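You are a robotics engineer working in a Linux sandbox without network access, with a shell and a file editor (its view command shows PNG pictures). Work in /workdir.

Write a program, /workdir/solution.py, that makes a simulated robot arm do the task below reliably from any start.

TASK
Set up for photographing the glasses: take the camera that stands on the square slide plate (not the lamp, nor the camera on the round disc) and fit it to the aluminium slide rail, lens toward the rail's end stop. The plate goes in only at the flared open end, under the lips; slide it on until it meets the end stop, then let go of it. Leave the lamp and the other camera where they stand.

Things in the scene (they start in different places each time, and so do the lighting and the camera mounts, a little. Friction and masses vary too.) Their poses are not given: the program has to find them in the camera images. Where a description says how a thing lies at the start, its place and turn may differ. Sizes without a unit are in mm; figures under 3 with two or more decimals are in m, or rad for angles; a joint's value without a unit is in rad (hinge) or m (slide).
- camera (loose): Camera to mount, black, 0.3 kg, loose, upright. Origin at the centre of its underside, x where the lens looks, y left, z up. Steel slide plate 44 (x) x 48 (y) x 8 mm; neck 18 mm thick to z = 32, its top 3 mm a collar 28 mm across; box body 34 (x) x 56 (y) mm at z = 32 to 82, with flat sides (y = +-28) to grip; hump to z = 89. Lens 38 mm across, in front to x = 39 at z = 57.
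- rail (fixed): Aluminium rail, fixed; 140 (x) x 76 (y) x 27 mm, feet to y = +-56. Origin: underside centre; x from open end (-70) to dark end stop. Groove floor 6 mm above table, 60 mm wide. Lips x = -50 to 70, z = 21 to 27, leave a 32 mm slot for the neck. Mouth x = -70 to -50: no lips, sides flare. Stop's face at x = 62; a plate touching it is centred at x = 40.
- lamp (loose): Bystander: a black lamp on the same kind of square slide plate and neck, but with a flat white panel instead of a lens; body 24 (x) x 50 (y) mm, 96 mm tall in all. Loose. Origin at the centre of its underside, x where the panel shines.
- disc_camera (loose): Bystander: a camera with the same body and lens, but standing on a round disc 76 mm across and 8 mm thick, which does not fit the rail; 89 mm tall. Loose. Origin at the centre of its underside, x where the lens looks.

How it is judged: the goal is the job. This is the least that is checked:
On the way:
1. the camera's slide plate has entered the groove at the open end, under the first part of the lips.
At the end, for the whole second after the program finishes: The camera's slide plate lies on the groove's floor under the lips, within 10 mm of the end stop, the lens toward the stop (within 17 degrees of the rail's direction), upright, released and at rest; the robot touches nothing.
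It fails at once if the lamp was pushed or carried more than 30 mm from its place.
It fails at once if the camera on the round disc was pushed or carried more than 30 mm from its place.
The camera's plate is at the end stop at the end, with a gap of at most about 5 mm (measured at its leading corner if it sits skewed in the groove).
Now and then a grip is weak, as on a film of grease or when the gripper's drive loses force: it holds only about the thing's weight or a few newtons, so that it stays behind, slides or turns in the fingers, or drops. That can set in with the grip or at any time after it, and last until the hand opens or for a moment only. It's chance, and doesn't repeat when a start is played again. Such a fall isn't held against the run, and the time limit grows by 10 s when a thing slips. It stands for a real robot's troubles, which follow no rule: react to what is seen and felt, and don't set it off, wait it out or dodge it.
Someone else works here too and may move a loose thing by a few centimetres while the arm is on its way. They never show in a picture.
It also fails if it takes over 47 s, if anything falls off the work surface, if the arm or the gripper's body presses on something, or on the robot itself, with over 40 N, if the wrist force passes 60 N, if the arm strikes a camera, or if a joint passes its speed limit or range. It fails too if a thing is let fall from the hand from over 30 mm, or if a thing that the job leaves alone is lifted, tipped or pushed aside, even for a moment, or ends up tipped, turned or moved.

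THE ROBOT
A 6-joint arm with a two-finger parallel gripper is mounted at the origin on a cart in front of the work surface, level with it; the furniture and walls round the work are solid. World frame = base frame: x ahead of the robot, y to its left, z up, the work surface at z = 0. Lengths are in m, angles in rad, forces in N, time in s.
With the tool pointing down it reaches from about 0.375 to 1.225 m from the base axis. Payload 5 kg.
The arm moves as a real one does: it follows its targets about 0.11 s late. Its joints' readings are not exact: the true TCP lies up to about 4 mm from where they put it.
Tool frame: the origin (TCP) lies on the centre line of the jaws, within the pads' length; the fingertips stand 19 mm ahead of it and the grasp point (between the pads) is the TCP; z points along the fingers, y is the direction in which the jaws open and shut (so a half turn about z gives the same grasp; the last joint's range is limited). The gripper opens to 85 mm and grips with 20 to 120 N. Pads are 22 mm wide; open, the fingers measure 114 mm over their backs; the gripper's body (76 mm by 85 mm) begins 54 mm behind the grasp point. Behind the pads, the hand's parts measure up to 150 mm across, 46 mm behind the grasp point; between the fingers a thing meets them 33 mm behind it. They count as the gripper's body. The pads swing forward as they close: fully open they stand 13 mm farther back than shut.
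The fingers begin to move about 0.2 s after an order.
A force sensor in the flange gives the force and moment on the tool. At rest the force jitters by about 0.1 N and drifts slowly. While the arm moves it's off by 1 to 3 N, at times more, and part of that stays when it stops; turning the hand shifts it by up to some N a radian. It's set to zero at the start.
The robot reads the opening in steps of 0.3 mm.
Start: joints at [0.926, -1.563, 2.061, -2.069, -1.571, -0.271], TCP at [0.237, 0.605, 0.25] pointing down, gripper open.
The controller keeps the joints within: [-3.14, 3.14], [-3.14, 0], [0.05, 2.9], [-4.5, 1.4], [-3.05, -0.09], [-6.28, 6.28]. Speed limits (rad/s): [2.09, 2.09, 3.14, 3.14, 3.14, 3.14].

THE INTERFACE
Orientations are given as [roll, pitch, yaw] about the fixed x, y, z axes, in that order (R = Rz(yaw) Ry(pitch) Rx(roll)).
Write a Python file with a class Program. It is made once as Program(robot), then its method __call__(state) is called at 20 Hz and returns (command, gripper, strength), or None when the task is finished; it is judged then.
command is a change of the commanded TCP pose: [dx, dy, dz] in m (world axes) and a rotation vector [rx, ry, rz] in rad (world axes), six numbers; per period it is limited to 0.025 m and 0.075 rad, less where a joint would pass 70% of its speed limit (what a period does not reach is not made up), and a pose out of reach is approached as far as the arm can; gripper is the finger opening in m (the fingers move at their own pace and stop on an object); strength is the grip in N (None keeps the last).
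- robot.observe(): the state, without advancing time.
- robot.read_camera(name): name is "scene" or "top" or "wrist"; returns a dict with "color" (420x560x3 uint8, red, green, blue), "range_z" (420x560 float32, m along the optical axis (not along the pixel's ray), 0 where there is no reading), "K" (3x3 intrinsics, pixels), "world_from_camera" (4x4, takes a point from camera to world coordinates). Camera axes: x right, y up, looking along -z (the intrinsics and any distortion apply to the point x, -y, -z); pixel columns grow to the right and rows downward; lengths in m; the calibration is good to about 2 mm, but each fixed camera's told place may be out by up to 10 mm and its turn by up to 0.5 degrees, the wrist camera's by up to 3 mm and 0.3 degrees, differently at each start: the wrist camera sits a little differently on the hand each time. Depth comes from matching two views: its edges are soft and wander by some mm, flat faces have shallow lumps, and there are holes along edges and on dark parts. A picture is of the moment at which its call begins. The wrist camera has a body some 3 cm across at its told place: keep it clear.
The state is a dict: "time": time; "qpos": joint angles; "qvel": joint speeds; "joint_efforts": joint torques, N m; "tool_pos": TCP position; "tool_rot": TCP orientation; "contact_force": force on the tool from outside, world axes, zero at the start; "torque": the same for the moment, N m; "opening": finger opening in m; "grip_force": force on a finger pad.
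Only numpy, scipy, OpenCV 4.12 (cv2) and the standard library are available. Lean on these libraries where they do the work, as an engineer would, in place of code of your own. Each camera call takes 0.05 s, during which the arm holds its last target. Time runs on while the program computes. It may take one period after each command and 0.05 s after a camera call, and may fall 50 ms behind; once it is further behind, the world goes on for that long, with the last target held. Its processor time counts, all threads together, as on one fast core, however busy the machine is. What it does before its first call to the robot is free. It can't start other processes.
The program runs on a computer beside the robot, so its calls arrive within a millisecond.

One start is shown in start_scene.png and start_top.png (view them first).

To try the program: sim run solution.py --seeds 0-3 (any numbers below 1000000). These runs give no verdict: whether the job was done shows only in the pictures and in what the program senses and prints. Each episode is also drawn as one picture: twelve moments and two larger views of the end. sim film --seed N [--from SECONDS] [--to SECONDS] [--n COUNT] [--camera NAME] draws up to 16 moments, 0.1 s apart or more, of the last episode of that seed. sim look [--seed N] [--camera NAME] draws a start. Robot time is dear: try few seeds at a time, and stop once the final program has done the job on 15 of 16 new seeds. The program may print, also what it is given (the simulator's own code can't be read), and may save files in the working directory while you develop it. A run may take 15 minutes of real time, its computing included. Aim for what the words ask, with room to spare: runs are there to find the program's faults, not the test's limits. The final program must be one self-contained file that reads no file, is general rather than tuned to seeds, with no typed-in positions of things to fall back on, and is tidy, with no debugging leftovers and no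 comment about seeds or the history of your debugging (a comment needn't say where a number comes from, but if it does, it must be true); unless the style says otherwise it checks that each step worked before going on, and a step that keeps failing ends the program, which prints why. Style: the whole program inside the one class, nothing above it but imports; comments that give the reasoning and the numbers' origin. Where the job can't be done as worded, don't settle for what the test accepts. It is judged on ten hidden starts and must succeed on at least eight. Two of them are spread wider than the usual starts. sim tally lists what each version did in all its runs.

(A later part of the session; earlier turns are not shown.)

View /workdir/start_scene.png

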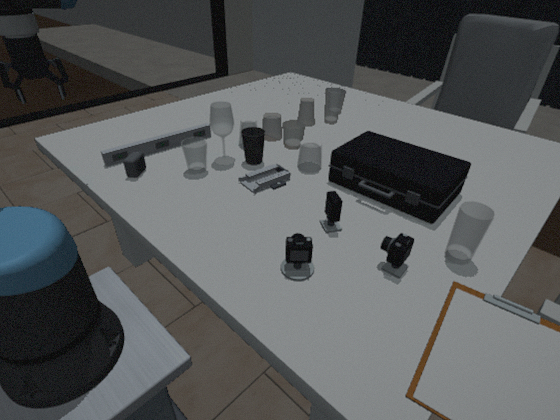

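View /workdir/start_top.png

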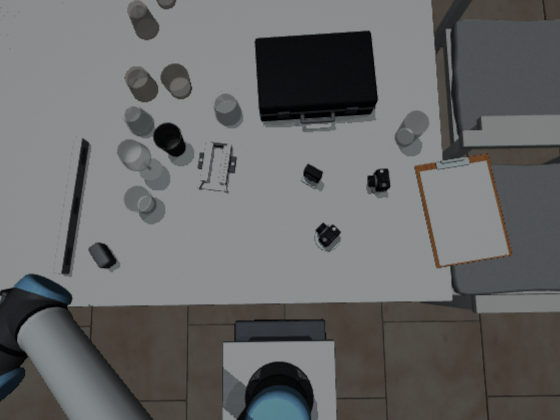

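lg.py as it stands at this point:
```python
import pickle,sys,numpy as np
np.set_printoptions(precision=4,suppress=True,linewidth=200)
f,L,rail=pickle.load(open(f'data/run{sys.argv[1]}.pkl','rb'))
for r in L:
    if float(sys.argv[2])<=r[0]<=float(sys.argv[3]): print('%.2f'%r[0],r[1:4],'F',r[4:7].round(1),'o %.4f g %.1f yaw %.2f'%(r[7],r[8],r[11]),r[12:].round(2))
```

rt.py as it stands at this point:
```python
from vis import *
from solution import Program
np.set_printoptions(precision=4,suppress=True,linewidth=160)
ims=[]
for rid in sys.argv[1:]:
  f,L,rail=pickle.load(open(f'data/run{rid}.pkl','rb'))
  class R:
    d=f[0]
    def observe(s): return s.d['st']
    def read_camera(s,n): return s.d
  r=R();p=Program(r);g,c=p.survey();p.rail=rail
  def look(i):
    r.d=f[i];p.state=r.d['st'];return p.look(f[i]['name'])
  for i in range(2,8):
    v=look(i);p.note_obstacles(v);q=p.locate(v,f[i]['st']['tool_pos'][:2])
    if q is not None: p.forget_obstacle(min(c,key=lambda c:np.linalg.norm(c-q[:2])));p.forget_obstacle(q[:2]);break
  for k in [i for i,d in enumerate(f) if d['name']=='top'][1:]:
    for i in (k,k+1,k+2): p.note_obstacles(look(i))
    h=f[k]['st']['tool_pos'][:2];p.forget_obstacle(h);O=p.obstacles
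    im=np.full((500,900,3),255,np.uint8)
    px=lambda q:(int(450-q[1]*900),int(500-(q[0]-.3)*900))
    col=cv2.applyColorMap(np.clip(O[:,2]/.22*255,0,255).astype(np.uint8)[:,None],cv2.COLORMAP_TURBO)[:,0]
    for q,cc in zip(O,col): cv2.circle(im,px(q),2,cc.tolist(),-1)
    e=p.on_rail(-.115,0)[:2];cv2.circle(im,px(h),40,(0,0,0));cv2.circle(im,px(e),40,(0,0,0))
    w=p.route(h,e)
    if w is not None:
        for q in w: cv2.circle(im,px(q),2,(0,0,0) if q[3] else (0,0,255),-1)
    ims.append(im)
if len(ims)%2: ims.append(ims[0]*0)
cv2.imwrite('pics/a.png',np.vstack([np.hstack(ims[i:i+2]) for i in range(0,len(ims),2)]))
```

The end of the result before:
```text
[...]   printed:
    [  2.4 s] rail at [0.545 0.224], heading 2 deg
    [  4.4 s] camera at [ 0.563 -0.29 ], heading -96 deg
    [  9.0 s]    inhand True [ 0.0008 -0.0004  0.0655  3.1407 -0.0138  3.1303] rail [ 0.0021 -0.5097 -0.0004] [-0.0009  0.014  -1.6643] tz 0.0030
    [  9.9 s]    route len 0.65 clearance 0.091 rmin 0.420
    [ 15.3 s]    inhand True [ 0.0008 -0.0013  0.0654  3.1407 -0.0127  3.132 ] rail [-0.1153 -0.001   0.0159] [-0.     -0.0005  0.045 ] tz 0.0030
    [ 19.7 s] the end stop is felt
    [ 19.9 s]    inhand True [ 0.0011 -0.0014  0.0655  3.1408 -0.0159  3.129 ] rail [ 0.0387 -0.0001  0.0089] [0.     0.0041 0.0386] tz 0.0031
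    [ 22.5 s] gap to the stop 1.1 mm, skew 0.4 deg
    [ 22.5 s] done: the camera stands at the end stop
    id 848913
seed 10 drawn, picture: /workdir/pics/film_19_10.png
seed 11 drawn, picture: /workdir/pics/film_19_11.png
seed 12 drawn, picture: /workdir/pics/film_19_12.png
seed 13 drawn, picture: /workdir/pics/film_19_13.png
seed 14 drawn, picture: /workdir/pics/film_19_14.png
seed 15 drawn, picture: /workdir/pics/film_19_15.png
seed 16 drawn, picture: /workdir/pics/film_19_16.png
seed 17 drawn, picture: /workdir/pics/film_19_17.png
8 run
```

```bash
cd /workdir; (python3 lg.py 632474 23.4 25.6; echo; python3 lg.py 632474 29.2 31.6; echo;  python3 lg.py 20124 15 18; echo; python3 lg.py 611219 8 9.6) | cut -c1-110; python3 rt.py 632474 20124
```

View /workdir/pics/film_19_14.png

View /workdir/pics/a.png

```text
23.44 [0.4904 0.1449 0.0735] F [ 2.8  2.8 -3.6] o 0.0549 g 84.9 yaw 2.75 [ 0.01  0.02 -0.03]
23.49 [0.4909 0.1447 0.0735] F [ 3.1  2.9 -3.6] o 0.0549 g 84.9 yaw 2.75 [ 0.01  0.01 -0.03]
23.54 [0.4914 0.1445 0.0735] F [ 3.3  3.  -3.8] o 0.0549 g 84.9 yaw 2.75 [ 0.01  0.02 -0.03]
23.59 [0.4918 0.1443 0.0735] F [ 3.3  2.7 -3.6] o 0.0549 g 84.9 yaw 2.75 [ 0.02  0.02 -0.03]
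23.64 [0.4923 0.1441 0.0735] F [ 2.4  2.7 -3.3] o 0.0549 g 84.9 yaw 2.75 [ 0.07  0.15 -0.02]
23.69 [0.4926 0.144  0.0734] F [ 1.2  3.5 -3.4] o 0.0549 g 84.9 yaw 2.75 [0.23 0.52 0.  ]
23.74 [0.493  0.1438 0.0733] F [ 1.7  3.8 -3.7] o 0.0549 g 84.8 yaw 2.75 [0.22 0.52 0.  ]
23.79 [0.4935 0.1436 0.0733] F [ 1.1  3.2 -3.6] o 0.0549 g 84.8 yaw 2.75 [0.22 0.54 0.01]
23.84 [0.4939 0.1434 0.0733] F [ 1.   3.2 -3.1] o 0.0549 g 84.8 yaw 2.75 [0.22 0.54 0.01]
23.89 [0.4944 0.1432 0.0733] F [ 1.2  3.4 -3. ] o 0.0549 g 84.8 yaw 2.75 [0.23 0.54 0.01]
23.94 [0.4948 0.143  0.0733] F [ 1.   3.5 -3.3] o 0.0549 g 84.8 yaw 2.75 [0.22 0.55 0.01]
23.99 [0.4953 0.1429 0.0733] F [ 1.6  3.5 -3.6] o 0.0549 g 84.8 yaw 2.75 [0.22 0.55 0.01]
24.04 [0.4958 0.1427 0.0733] F [ 1.4  3.  -3.4] o 0.0549 g 84.8 yaw 2.75 [0.22 0.56 0.01]
24.09 [0.4962 0.1425 0.0733] F [ 1.4  3.1 -3.2] o 0.0549 g 84.8 yaw 2.75 [0.22 0.52 0.01]
24.14 [0.4965 0.1424 0.0733] F [ 1.9  3.1 -3.5] o 0.0549 g 84.8 yaw 2.75 [0.21 0.54 0.  ]
24.19 [0.4967 0.1423 0.0733] F [ 1.3  3.4 -3.2] o 0.0549 g 84.8 yaw 2.75 [0.22 0.54 0.  ]
24.24 [0.4967 0.1423 0.0733] F [ 1.4  3.4 -3.3] o 0.0549 g 84.8 yaw 2.75 [0.23 0.55 0.01]
24.29 [0.4967 0.1423 0.0733] F [ 1.   2.9 -3.2] o 0.0549 g 84.8 yaw 2.75 [0.23 0.56 0.  ]
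24.34 [0.4967 0.1423 0.0733] F [ 1.2  3.4 -3.5] o 0.0549 g 84.8 yaw 2.75 [0.24 0.57 0.01]
24.44 [0.4967 0.1423 0.0733] F [ 1.   3.2 -3.2] o 0.0549 g 84.8 yaw 2.75 [0.21 0.53 0.01]
24.49 [0.4967 0.1423 0.0733] F [ 1.1  3.3 -2.9] o 0.0549 g 84.8 yaw 2.75 [0.23 0.57 0.  ]
24.54 [0.4967 0.1423 0.0731] F [ 1.1  3.6 -3.3] o 0.0549 g 84.8 yaw 2.75 [0.23 0.57 0.  ]
24.59 [0.4967 0.1423 0.0729] F [ 1.1  3.7 -2.9] o 0.0549 g 84.8 yaw 2.75 [0.22 0.56 0.01]
24.64 [0.4967 0.1423 0.0728] F [ 1.   3.1 -3.6] o 0.0549 g 84.8 yaw 2.75 [0.23 0.55 0.01]
24.69 [0.4967 0.1423 0.0726] F [ 0.8  3.  -3.2] o 0.0549 g 84.8 yaw 2.75 [0.22 0.55 0.01]
24.74 [0.4967 0.1423 0.0724] F [ 0.8  3.1 -3.3] o 0.0549 g 84.8 yaw 2.75 [0.22 0.55 0.01]
24.79 [0.4967 0.1423 0.0722] F [ 1.2  3.  -3. ] o 0.0549 g 84.8 yaw 2.75 [0.22 0.55 0.01]
24.84 [0.4967 0.1423 0.072 ] F [ 0.9  2.8 -3.1] o 0.0549 g 84.8 yaw 2.75 [0.22 0.55 0.01]
24.89 [0.4967 0.1423 0.0718] F [ 1.   3.  -3.4] o 0.0549 g 84.8 yaw 2.75 [0.23 0.55 0.01]
24.94 [0.4967 0.1423 0.0716] F [ 1.2  2.8 -3.8] o 0.0549 g 84.8 yaw 2.75 [0.22 0.56 0.01]
24.99 [0.4967 0.1423 0.0714] F [ 0.3  2.8 -0.9] o 0.0549 g 84.7 yaw 2.75 [0.21 0.78 0.01]
25.04 [0.4968 0.1423 0.0714] F [0.3 2.3 1.8] o 0.0549 g 84.8 yaw 2.75 [0.04 1.01 0.01]
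25.09 [0.4969 0.1422 0.0714] F [0.  2.  2.6] o 0.0549 g 84.9 yaw 2.75 [0.03 1.04 0.02]
25.14 [0.497  0.1422 0.0714] F [-0.8  1.9  4.9] o 0.0549 g 85.1 yaw 2.75 [-0.1   1.16 -0.  ]
25.19 [0.497  0.1422 0.0714] F [-0.6  1.4  5.3] o 0.0549 g 85.3 yaw 2.75 [-0.16  1.21  0.  ]
25.24 [0.4971 0.1422 0.0714] F [-1.3  1.3  6. ] o 0.0549 g 85.3 yaw 2.75 [-0.14  1.26  0.01]
25.29 [0.4971 0.1422 0.0714] F [-1.4  1.6  5.4] o 0.0549 g 85.3 yaw 2.75 [-0.18  1.3   0.01]
25.34 [0.4971 0.1422 0.0714] F [-1.5  1.6  5.7] o 0.0549 g 85.3 yaw 2.75 [-0.18  1.32  0.01]
25.39 [0.4971 0.1422 0.0714] F [-1.5  1.4  5.6] o 0.0549 g 85.3 yaw 2.75 [-0.18  1.32  0.01]
25.44 [0.4971 0.1422 0.0714] F [-1.6  0.9  5.7] o 0.0549 g 85.3 yaw 2.75 [-0.18  1.32  0.01]
25.49 [0.4971 0.1422 0.0714] F [2.9 2.  0.1] o 0.0609 g 0.0 yaw 2.75 [ 0.    0.01 -0.02]
25.54 [0.4972 0.1422 0.0714] F [2.8 2.  0.6] o 0.0680 g 0.0 yaw 2.75 [ 0.01  0.   -0.03]
25.59 [0.4972 0.1422 0.0714] F [3.2 1.9 0.1] o 0.0699 g 0.0 yaw 2.75 [ 0.01  0.   -0.02]

29.39 [0.4922 0.1441 0.0712] F [ 3.5  1.8 -3.3] o 0.0549 g 85.6 yaw 2.77 [-0.03 -0.05 -0.03]
29.49 [0.4914 0.1444 0.0718] F [ 3.5  1.9 -3.3] o 0.0549 g 85.5 yaw 2.76 [-0.04 -0.04 -0.02]
29.59 [0.49   0.1452 0.0733] F [ 3.6  2.1 -3.8] o 0.0549 g 85.5 yaw 2.75 [ 0.02  0.05 -0.02]
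29.64 [0.4894 0.1455 0.074 ] F [ 3.3  2.8 -3.8] o 0.0549 g 85.5 yaw 2.75 [ 0.05  0.08 -0.03]
29.69 [0.489  0.1458 0.0745] F [ 3.   2.  -4.2] o 0.0549 g 85.5 yaw 2.75 [ 0.04  0.07 -0.02]
29.74 [0.4888 0.1459 0.0747] F [ 3.1  2.4 -3.9] o 0.0549 g 85.5 yaw 2.75 [ 0.04  0.07 -0.03]
29.79 [0.4887 0.1459 0.0748] F [ 3.8  2.2 -3.9] o 0.0549 g 85.5 yaw 2.75 [ 0.03  0.04 -0.03]
29.84 [0.4886 0.146  0.0748] F [ 3.7  2.2 -3.7] o 0.0549 g 85.5 yaw 2.75 [ 0.03  0.05 -0.02]
29.94 [0.4886 0.146  0.0749] F [ 3.3  2.2 -3.6] o 0.0549 g 85.5 yaw 2.75 [ 0.03  0.05 -0.03]
30.04 [0.4886 0.146  0.0749] F [ 3.3  2.2 -3.8] o 0.0549 g 85.5 yaw 2.75 [ 0.02  0.05 -0.03]
30.09 [0.4886 0.146  0.0749] F [ 3.5  2.4 -3.8] o 0.0549 g 85.5 yaw 2.75 [ 0.03  0.06 -0.03]
30.19 [0.4886 0.1459 0.0749] F [ 3.2  2.4 -4. ] o 0.0549 g 85.5 yaw 2.75 [ 0.04  0.07 -0.03]
30.24 [0.4888 0.1458 0.0748] F [ 3.   2.3 -3.8] o 0.0549 g 85.4 yaw 2.75 [ 0.03  0.07 -0.03]
30.29 [0.4891 0.1457 0.0749] F [ 3.2  2.1 -3.7] o 0.0555 g 43.4 yaw 2.75 [ 0.03  0.06 -0.03]
30.34 [0.4896 0.1456 0.0749] F [ 3.1  1.9 -2.5] o 0.0558 g 27.2 yaw 2.75 [ 0.02  0.04 -0.03]
30.39 [0.4904 0.1454 0.0752] F [2.  2.3 1.3] o 0.0547 g 85.8 yaw 2.75 [ 0.08  0.4  -0.02]
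30.44 [0.4908 0.1452 0.0751] F [1.6 2.8 2.9] o 0.0547 g 86.3 yaw 2.75 [ 0.24  0.33 -0.01]
30.49 [0.4912 0.145  0.0752] F [1.9 3.1 2.3] o 0.0547 g 86.3 yaw 2.75 [ 0.24  0.29 -0.02]
30.54 [0.4917 0.1448 0.0752] F [2.5 3.1 3. ] o 0.0547 g 86.3 yaw 2.75 [ 0.23  0.31 -0.01]
30.59 [0.4922 0.1447 0.0751] F [2.  3.3 2.5] o 0.0547 g 86.3 yaw 2.75 [ 0.24  0.31 -0.02]
30.64 [0.4926 0.1445 0.0752] F [2.2 3.3 2.8] o 0.0547 g 86.3 yaw 2.75 [ 0.24  0.3  -0.01]
30.69 [0.4931 0.1443 0.0751] F [2.  2.8 2.6] o 0.0547 g 86.3 yaw 2.75 [ 0.24  0.3  -0.01]
30.74 [0.4935 0.1441 0.0752] F [2.2 3.  2.6] o 0.0547 g 86.3 yaw 2.75 [ 0.25  0.3  -0.01]
30.79 [0.494  0.1439 0.0752] F [1.5 3.  2.7] o 0.0547 g 86.3 yaw 2.75 [ 0.24  0.3  -0.02]
30.84 [0.4945 0.1437 0.0751] F [1.7 3.1 2.7] o 0.0547 g 86.3 yaw 2.75 [ 0.24  0.3  -0.02]
30.89 [0.4949 0.1435 0.0752] F [-0.4  3.6  7.4] o 0.0547 g 86.4 yaw 2.75 [0.41 1.13 0.02]
30.94 [0.4952 0.1434 0.0752] F [-7.4  4.3 15.9] o 0.0547 g 87.4 yaw 2.75 [0.68 3.1  0.09]
30.99 [0.4951 0.1435 0.0752] F [-4.4  4.2 11.2] o 0.0547 g 87.5 yaw 2.75 [0.61 2.25 0.07]
31.04 [0.495  0.1435 0.0752] F [-0.7  3.8  6.9] o 0.0547 g 87.0 yaw 2.75 [0.56 1.23 0.07]
31.09 [0.4949 0.1436 0.0752] F [0.1 4.2 5.1] o 0.0547 g 86.8 yaw 2.75 [0.58 0.89 0.07]
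31.14 [0.4949 0.1436 0.0752] F [0.5 4.  5.3] o 0.0547 g 86.8 yaw 2.75 [0.58 0.81 0.08]
31.19 [0.4949 0.1436 0.0751] F [0.4 3.9 5.2] o 0.0547 g 86.8 yaw 2.75 [0.6  0.78 0.08]
31.24 [0.4949 0.1436 0.0752] F [0.1 4.2 4.9] o 0.0547 g 86.8 yaw 2.75 [0.59 0.79 0.07]
31.34 [0.4949 0.1436 0.0752] F [0.2 4.  5.1] o 0.0547 g 86.8 yaw 2.75 [0.6  0.79 0.08]
31.39 [0.4949 0.1436 0.0752] F [0.  3.7 5. ] o 0.0547 g 86.8 yaw 2.75 [0.6  0.79 0.07]
31.44 [0.4949 0.1436 0.0752] F [0.3 4.4 4.8] o 0.0547 g 86.8 yaw 2.75 [0.6  0.79 0.08]
31.49 [0.4949 0.1436 0.0752] F [0.6 4.1 4.9] o 0.0547 g 86.7 yaw 2.75 [0.6  0.79 0.08]
31.54 [0.4948 0.1435 0.0751] F [2.9 2.4 0.4] o 0.0607 g 0.0 yaw 2.75 [ 0.    0.04 -0.03]
31.59 [0.4949 0.1435 0.0751] F [3.  2.5 0.6] o 0.0677 g 0.0 yaw 2.75 [ 0.02  0.02 -0.02]

15.04 [ 0.3967 -0.1441  0.0803] F [ 0.4 -1.1 -3.4] o 0.0549 g 85.0 yaw -1.70 [-0.2  -0.02  0.03]
15.14 [ 0.3903 -0.135   0.0803] F [ 2.7 -0.6 -4.6] o 0.0549 g 85.0 yaw -1.77 [-0.22  0.02  0.03]
15.24 [ 0.3854 -0.125   0.0803] F [-0.2  0.3 -3.7] o 0.0549 g 85.0 yaw -1.84 [-0.24  0.09  0.03]
15.34 [ 0.3823 -0.1145  0.0803] F [-0.3 -0.1 -4.8] o 0.0549 g 85.0 yaw -1.91 [-0.24  0.16  0.03]
15.44 [ 0.3812 -0.1035  0.0803] F [ 0.6 -0.1 -4.3] o 0.0549 g 85.0 yaw -1.98 [-0.24  0.1   0.03]
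15.54 [ 0.381  -0.0923  0.0803] F [ 1.4 -1.6 -4. ] o 0.0555 g 46.6 yaw -2.04 [-0.18  0.06  0.03]
15.64 [ 0.3809 -0.0812  0.0803] F [ 1.   0.1 -5.1] o 0.0547 g 91.1 yaw -2.11 [-0.23  0.12  0.02]
15.74 [ 0.3813 -0.0705  0.0803] F [-0.   4.1 -4.2] o 0.0547 g 91.1 yaw -2.18 [0.34 0.01 0.02]
15.79 [ 0.3814 -0.0682  0.0802] F [ 1.   2.3 -4.8] o 0.0547 g 91.1 yaw -2.19 [0.18 0.01 0.02]
15.84 [ 0.3815 -0.0672  0.0803] F [ 0.5  1.9 -4.2] o 0.0547 g 91.1 yaw -2.20 [0.07 0.01 0.03]
15.94 [ 0.3816 -0.0667  0.0803] F [ 0.3  1.3 -4. ] o 0.0547 g 91.2 yaw -2.20 [0.02 0.02 0.02]
15.99 [ 0.3816 -0.0667  0.08  ] F [ 0.9  1.  -4.6] o 0.0547 g 91.2 yaw -2.21 [0.   0.   0.03]
16.04 [ 0.3816 -0.0666  0.0793] F [-0.1  1.5 -3.8] o 0.0547 g 91.2 yaw -2.21 [-0.    0.01  0.03]
16.09 [ 0.3816 -0.0666  0.0785] F [ 0.8  1.3 -3.8] o 0.0547 g 91.2 yaw -2.21 [0.01 0.01 0.03]
16.14 [ 0.3816 -0.0666  0.0777] F [ 0.4  1.4 -4. ] o 0.0547 g 91.2 yaw -2.21 [0.01 0.01 0.03]
16.19 [ 0.3816 -0.0666  0.0768] F [ 1.5  1.1 -4.2] o 0.0547 g 91.2 yaw -2.21 [0.   0.01 0.03]
16.24 [ 0.3816 -0.0666  0.0759] F [ 1.2  0.9 -3.9] o 0.0547 g 91.2 yaw -2.21 [0.   0.   0.03]
16.29 [ 0.3816 -0.0666  0.075 ] F [ 1.   1.4 -4.2] o 0.0547 g 91.2 yaw -2.21 [0.01 0.01 0.03]
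16.34 [ 0.3816 -0.0666  0.0742] F [ 1.   1.2 -4.4] o 0.0547 g 91.2 yaw -2.21 [0.   0.01 0.03]
16.39 [ 0.3815 -0.0666  0.0736] F [ 1.   1.5 -4.1] o 0.0547 g 91.2 yaw -2.21 [0.01 0.02 0.03]
16.44 [ 0.3815 -0.0666  0.0733] F [ 1.1  0.8 -3.8] o 0.0547 g 91.2 yaw -2.21 [0.01 0.01 0.03]
16.49 [ 0.3815 -0.0666  0.0732] F [ 0.8  1.2 -3.9] o 0.0547 g 91.2 yaw -2.21 [0.01 0.01 0.02]
16.54 [ 0.3816 -0.0666  0.0731] F [ 0.8  0.8 -3.4] o 0.0547 g 91.2 yaw -2.21 [0.01 0.01 0.02]
16.59 [ 0.3816 -0.0666  0.073 ] F [ 1.2  1.4 -3.8] o 0.0547 g 91.2 yaw -2.21 [0.   0.01 0.02]
16.64 [ 0.3816 -0.0666  0.0728] F [ 1.2  1.5 -4. ] o 0.0547 g 91.2 yaw -2.21 [0.01 0.   0.03]
16.69 [ 0.3816 -0.0666  0.0726] F [ 1.3  1.6 -3.7] o 0.0547 g 91.2 yaw -2.21 [-0.    0.01  0.03]
16.74 [ 0.3816 -0.0666  0.0724] F [ 1.2  1.  -3.5] o 0.0547 g 91.2 yaw -2.21 [-0.    0.    0.03]
16.79 [ 0.3816 -0.0666  0.0722] F [ 1.   1.2 -3.9] o 0.0547 g 91.2 yaw -2.21 [0.   0.01 0.03]
16.84 [ 0.3816 -0.0666  0.072 ] F [ 1.1  1.2 -3.7] o 0.0547 g 91.2 yaw -2.21 [0.   0.   0.03]
16.89 [ 0.3816 -0.0666  0.0719] F [ 1.3  0.8 -3.5] o 0.0547 g 91.2 yaw -2.21 [0.   0.   0.02]
16.94 [ 0.3816 -0.0666  0.0717] F [ 1.4  1.2 -3.6] o 0.0547 g 91.2 yaw -2.21 [0.   0.   0.02]
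16.99 [ 0.3816 -0.0666  0.0715] F [ 0.9  1.1 -3.3] o 0.0547 g 91.2 yaw -2.21 [0.01 0.01 0.03]
17.04 [ 0.3816 -0.0666  0.0713] F [ 0.8  1.3 -3.6] o 0.0547 g 91.2 yaw -2.21 [ 0.   -0.    0.04]
17.09 [ 0.3816 -0.0666  0.0711] F [ 1.2  1.3 -3.6] o 0.0547 g 91.2 yaw -2.21 [0.   0.   0.04]
17.14 [ 0.3816 -0.0666  0.0709] F [ 1.2  1.1 -3.4] o 0.0547 g 91.2 yaw -2.21 [-0.    0.01  0.03]
17.19 [ 0.3816 -0.0666  0.0707] F [ 0.8  1.5 -3.7] o 0.0547 g 91.2 yaw -2.21 [-0.    0.    0.03]
17.24 [ 0.3816 -0.0666  0.0705] F [ 1.2  1.3 -3.8] o 0.0547 g 91.2 yaw -2.21 [-0.    0.01  0.03]
17.29 [ 0.3816 -0.0666  0.0703] F [ 0.7  1.6 -3.5] o 0.0547 g 91.2 yaw -2.21 [0.   0.01 0.03]
17.34 [ 0.3816 -0.0667  0.0702] F [-0.1  1.6  0.8] o 0.0547 g 91.9 yaw -2.21 [0.17 0.35 0.05]
17.39 [ 0.3817 -0.0667  0.0701] F [-0.2  2.1  4.3] o 0.0547 g 92.4 yaw -2.21 [0.4  0.51 0.07]
17.44 [ 0.3818 -0.0668  0.0701] F [-0.3  2.4  2.9] o 0.0547 g 92.4 yaw -2.21 [0.41 0.42 0.05]
17.49 [ 0.3818 -0.0668  0.0701] F [-0.1  1.8  2.8] o 0.0547 g 92.4 yaw -2.21 [0.36 0.34 0.05]
17.54 [ 0.3818 -0.0668  0.0701] F [-0.   2.2  1.9] o 0.0547 g 92.4 yaw -2.21 [0.33 0.27 0.05]
17.59 [ 0.3818 -0.0668  0.0702] F [0.1 2.4 1.9] o 0.0547 g 92.4 yaw -2.21 [0.31 0.24 0.05]
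17.64 [ 0.3818 -0.0668  0.0702] F [0.5 1.5 1.7] o 0.0547 g 92.4 yaw -2.21 [0.3  0.23 0.04]
17.69 [ 0.3818 -0.0668  0.0701] F [0.4 1.7 1.5] o 0.0547 g 92.4 yaw -2.21 [0.31 0.24 0.05]
17.74 [ 0.3818 -0.0668  0.0701] F [0.5 1.8 1.6] o 0.0547 g 92.4 yaw -2.21 [0.3  0.23 0.05]
17.79 [ 0.3818 -0.0668  0.0701] F [0.7 1.5 0.4] o 0.0607 g 0.0 yaw -2.21 [0.   0.   0.03]
17.84 [ 0.3818 -0.0668  0.0702] F [0.9 1.1 0.6] o 0.0677 g 0.0 yaw -2.21 [ 0.   -0.01  0.04]
17.89 [ 0.3818 -0.0668  0.0702] F [1.  1.3 0.4] o 0.0699 g 0.0 yaw -2.21 [0.01 0.   0.03]
17.94 [ 0.3818 -0.0668  0.0702] F [0.9 1.3 0.3] o 0.0699 g 0.0 yaw -2.21 [ 0.   -0.01  0.03]
17.99 [ 0.3818 -0.0668  0.0702] F [0.8 1.5 0.4] o 0.0699 g 0.0 yaw -2.21 [ 0.   -0.01  0.03]

8.03 [ 0.4789 -0.0591  0.0671] F [4.5 8.  0.6] o 0.0699 g 0.0 yaw -2.99 [ 0.36 -0.21  0.03]
8.08 [ 0.4789 -0.0591  0.0671] F [4.1 8.1 0.6] o 0.0642 g 0.0 yaw -2.99 [ 0.36 -0.21  0.02]
8.13 [ 0.4789 -0.059   0.0671] F [4.6 6.7 0.6] o 0.0571 g 0.0 yaw -2.99 [ 0.16 -0.23  0.02]
8.18 [ 0.4791 -0.0591  0.0672] F [4.7 8.  0.8] o 0.0558 g 22.1 yaw -2.99 [ 0.46 -0.25  0.03]
8.23 [ 0.4791 -0.0591  0.0672] F [4.7 8.  2.3] o 0.0558 g 22.3 yaw -2.99 [ 0.4  -0.26  0.02]
8.28 [ 0.4791 -0.0591  0.0672] F [4.6 7.4 2.3] o 0.0558 g 22.3 yaw -2.99 [ 0.39 -0.27  0.02]
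8.33 [ 0.4791 -0.0591  0.0672] F [3.9 8.7 1.1] o 0.0558 g 21.9 yaw -2.99 [ 0.54 -0.18  0.02]
8.38 [ 0.479  -0.0591  0.0672] F [4.6 7.5 2.3] o 0.0558 g 22.1 yaw -2.99 [ 0.4  -0.25  0.02]
8.43 [ 0.479  -0.0591  0.0672] F [4.6 7.9 0.6] o 0.0560 g 7.5 yaw -2.99 [ 0.33 -0.31  0.02]
8.48 [ 0.479  -0.0591  0.0672] F [4.5 7.4 0.6] o 0.0560 g 5.8 yaw -2.99 [ 0.32 -0.31  0.03]
8.53 [ 0.479  -0.0591  0.0672] F [ 4.7  7.2 -0.1] o 0.0560 g 5.6 yaw -2.99 [ 0.33 -0.29  0.04]
8.58 [ 0.4789 -0.0591  0.0672] F [ 4.4  7.7 -0.4] o 0.0560 g 5.5 yaw -2.99 [ 0.31 -0.27  0.03]
8.63 [ 0.4789 -0.0591  0.0673] F [ 4.2  7.8 -0.2] o 0.0560 g 5.5 yaw -2.99 [ 0.3  -0.24  0.03]
8.68 [ 0.4789 -0.0591  0.0673] F [ 3.8  7.6 -0.1] o 0.0560 g 5.5 yaw -2.99 [ 0.29 -0.2   0.03]
8.73 [ 0.4789 -0.0591  0.0674] F [ 4.2  7.6 -0.2] o 0.0560 g 5.5 yaw -2.99 [ 0.28 -0.21  0.03]
8.78 [ 0.4789 -0.0591  0.0675] F [4.4 7.3 0. ] o 0.0560 g 5.4 yaw -2.99 [ 0.28 -0.21  0.02]
8.83 [ 0.4789 -0.0591  0.0676] F [ 4.1  7.4 -0. ] o 0.0560 g 5.4 yaw -2.99 [ 0.29 -0.19  0.03]
8.93 [ 0.4789 -0.0591  0.0676] F [4.3 7.3 0. ] o 0.0560 g 5.4 yaw -2.99 [ 0.28 -0.21  0.02]
8.98 [ 0.4789 -0.0591  0.0676] F [ 4.5  7.4 -0.3] o 0.0560 g 5.4 yaw -2.99 [ 0.28 -0.21  0.03]
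9.03 [ 0.4789 -0.0591  0.0676] F [ 4.1  7.5 -0.1] o 0.0560 g 5.4 yaw -2.99 [ 0.28 -0.21  0.03]
9.13 [ 0.4789 -0.0591  0.0676] F [ 3.8  7.8 -0.3] o 0.0560 g 5.4 yaw -2.99 [ 0.29 -0.2   0.03]
9.18 [ 0.4789 -0.0591  0.0676] F [ 3.8  7.6 -0.2] o 0.0560 g 5.4 yaw -2.99 [ 0.28 -0.21  0.03]
9.23 [ 0.4789 -0.0591  0.0676] F [ 3.8  7.6 -0. ] o 0.0560 g 5.4 yaw -2.99 [ 0.28 -0.2   0.03]
9.28 [ 0.4789 -0.0591  0.0676] F [4.3 7.5 0.2] o 0.0560 g 5.4 yaw -2.99 [ 0.28 -0.2   0.03]
9.33 [ 0.4789 -0.0591  0.0676] F [3.6 7.8 0.4] o 0.0617 g 0.0 yaw -2.99 [ 0.37 -0.19  0.03]
9.38 [ 0.4789 -0.0591  0.0676] F [3.8 8.3 0.4] o 0.0685 g 0.0 yaw -2.99 [ 0.37 -0.18  0.03]
9.43 [ 0.4789 -0.0591  0.0676] F [4.  7.8 0.3] o 0.0699 g 0.0 yaw -2.99 [ 0.37 -0.19  0.03]
9.48 [ 0.4789 -0.0591  0.0676] F [4.2 7.8 0.3] o 0.0699 g 0.0 yaw -2.99 [ 0.37 -0.19  0.04]
9.53 [ 0.4789 -0.0591  0.0676] F [4.  8.  0.2] o 0.0699 g 0.0 yaw -2.99 [ 0.37 -0.19  0.03]
9.58 [ 0.4789 -0.0591  0.0676] F [3.9 8.2 0.4] o 0.0699 g 0.0 yaw -2.99 [ 0.38 -0.18  0.03]
```

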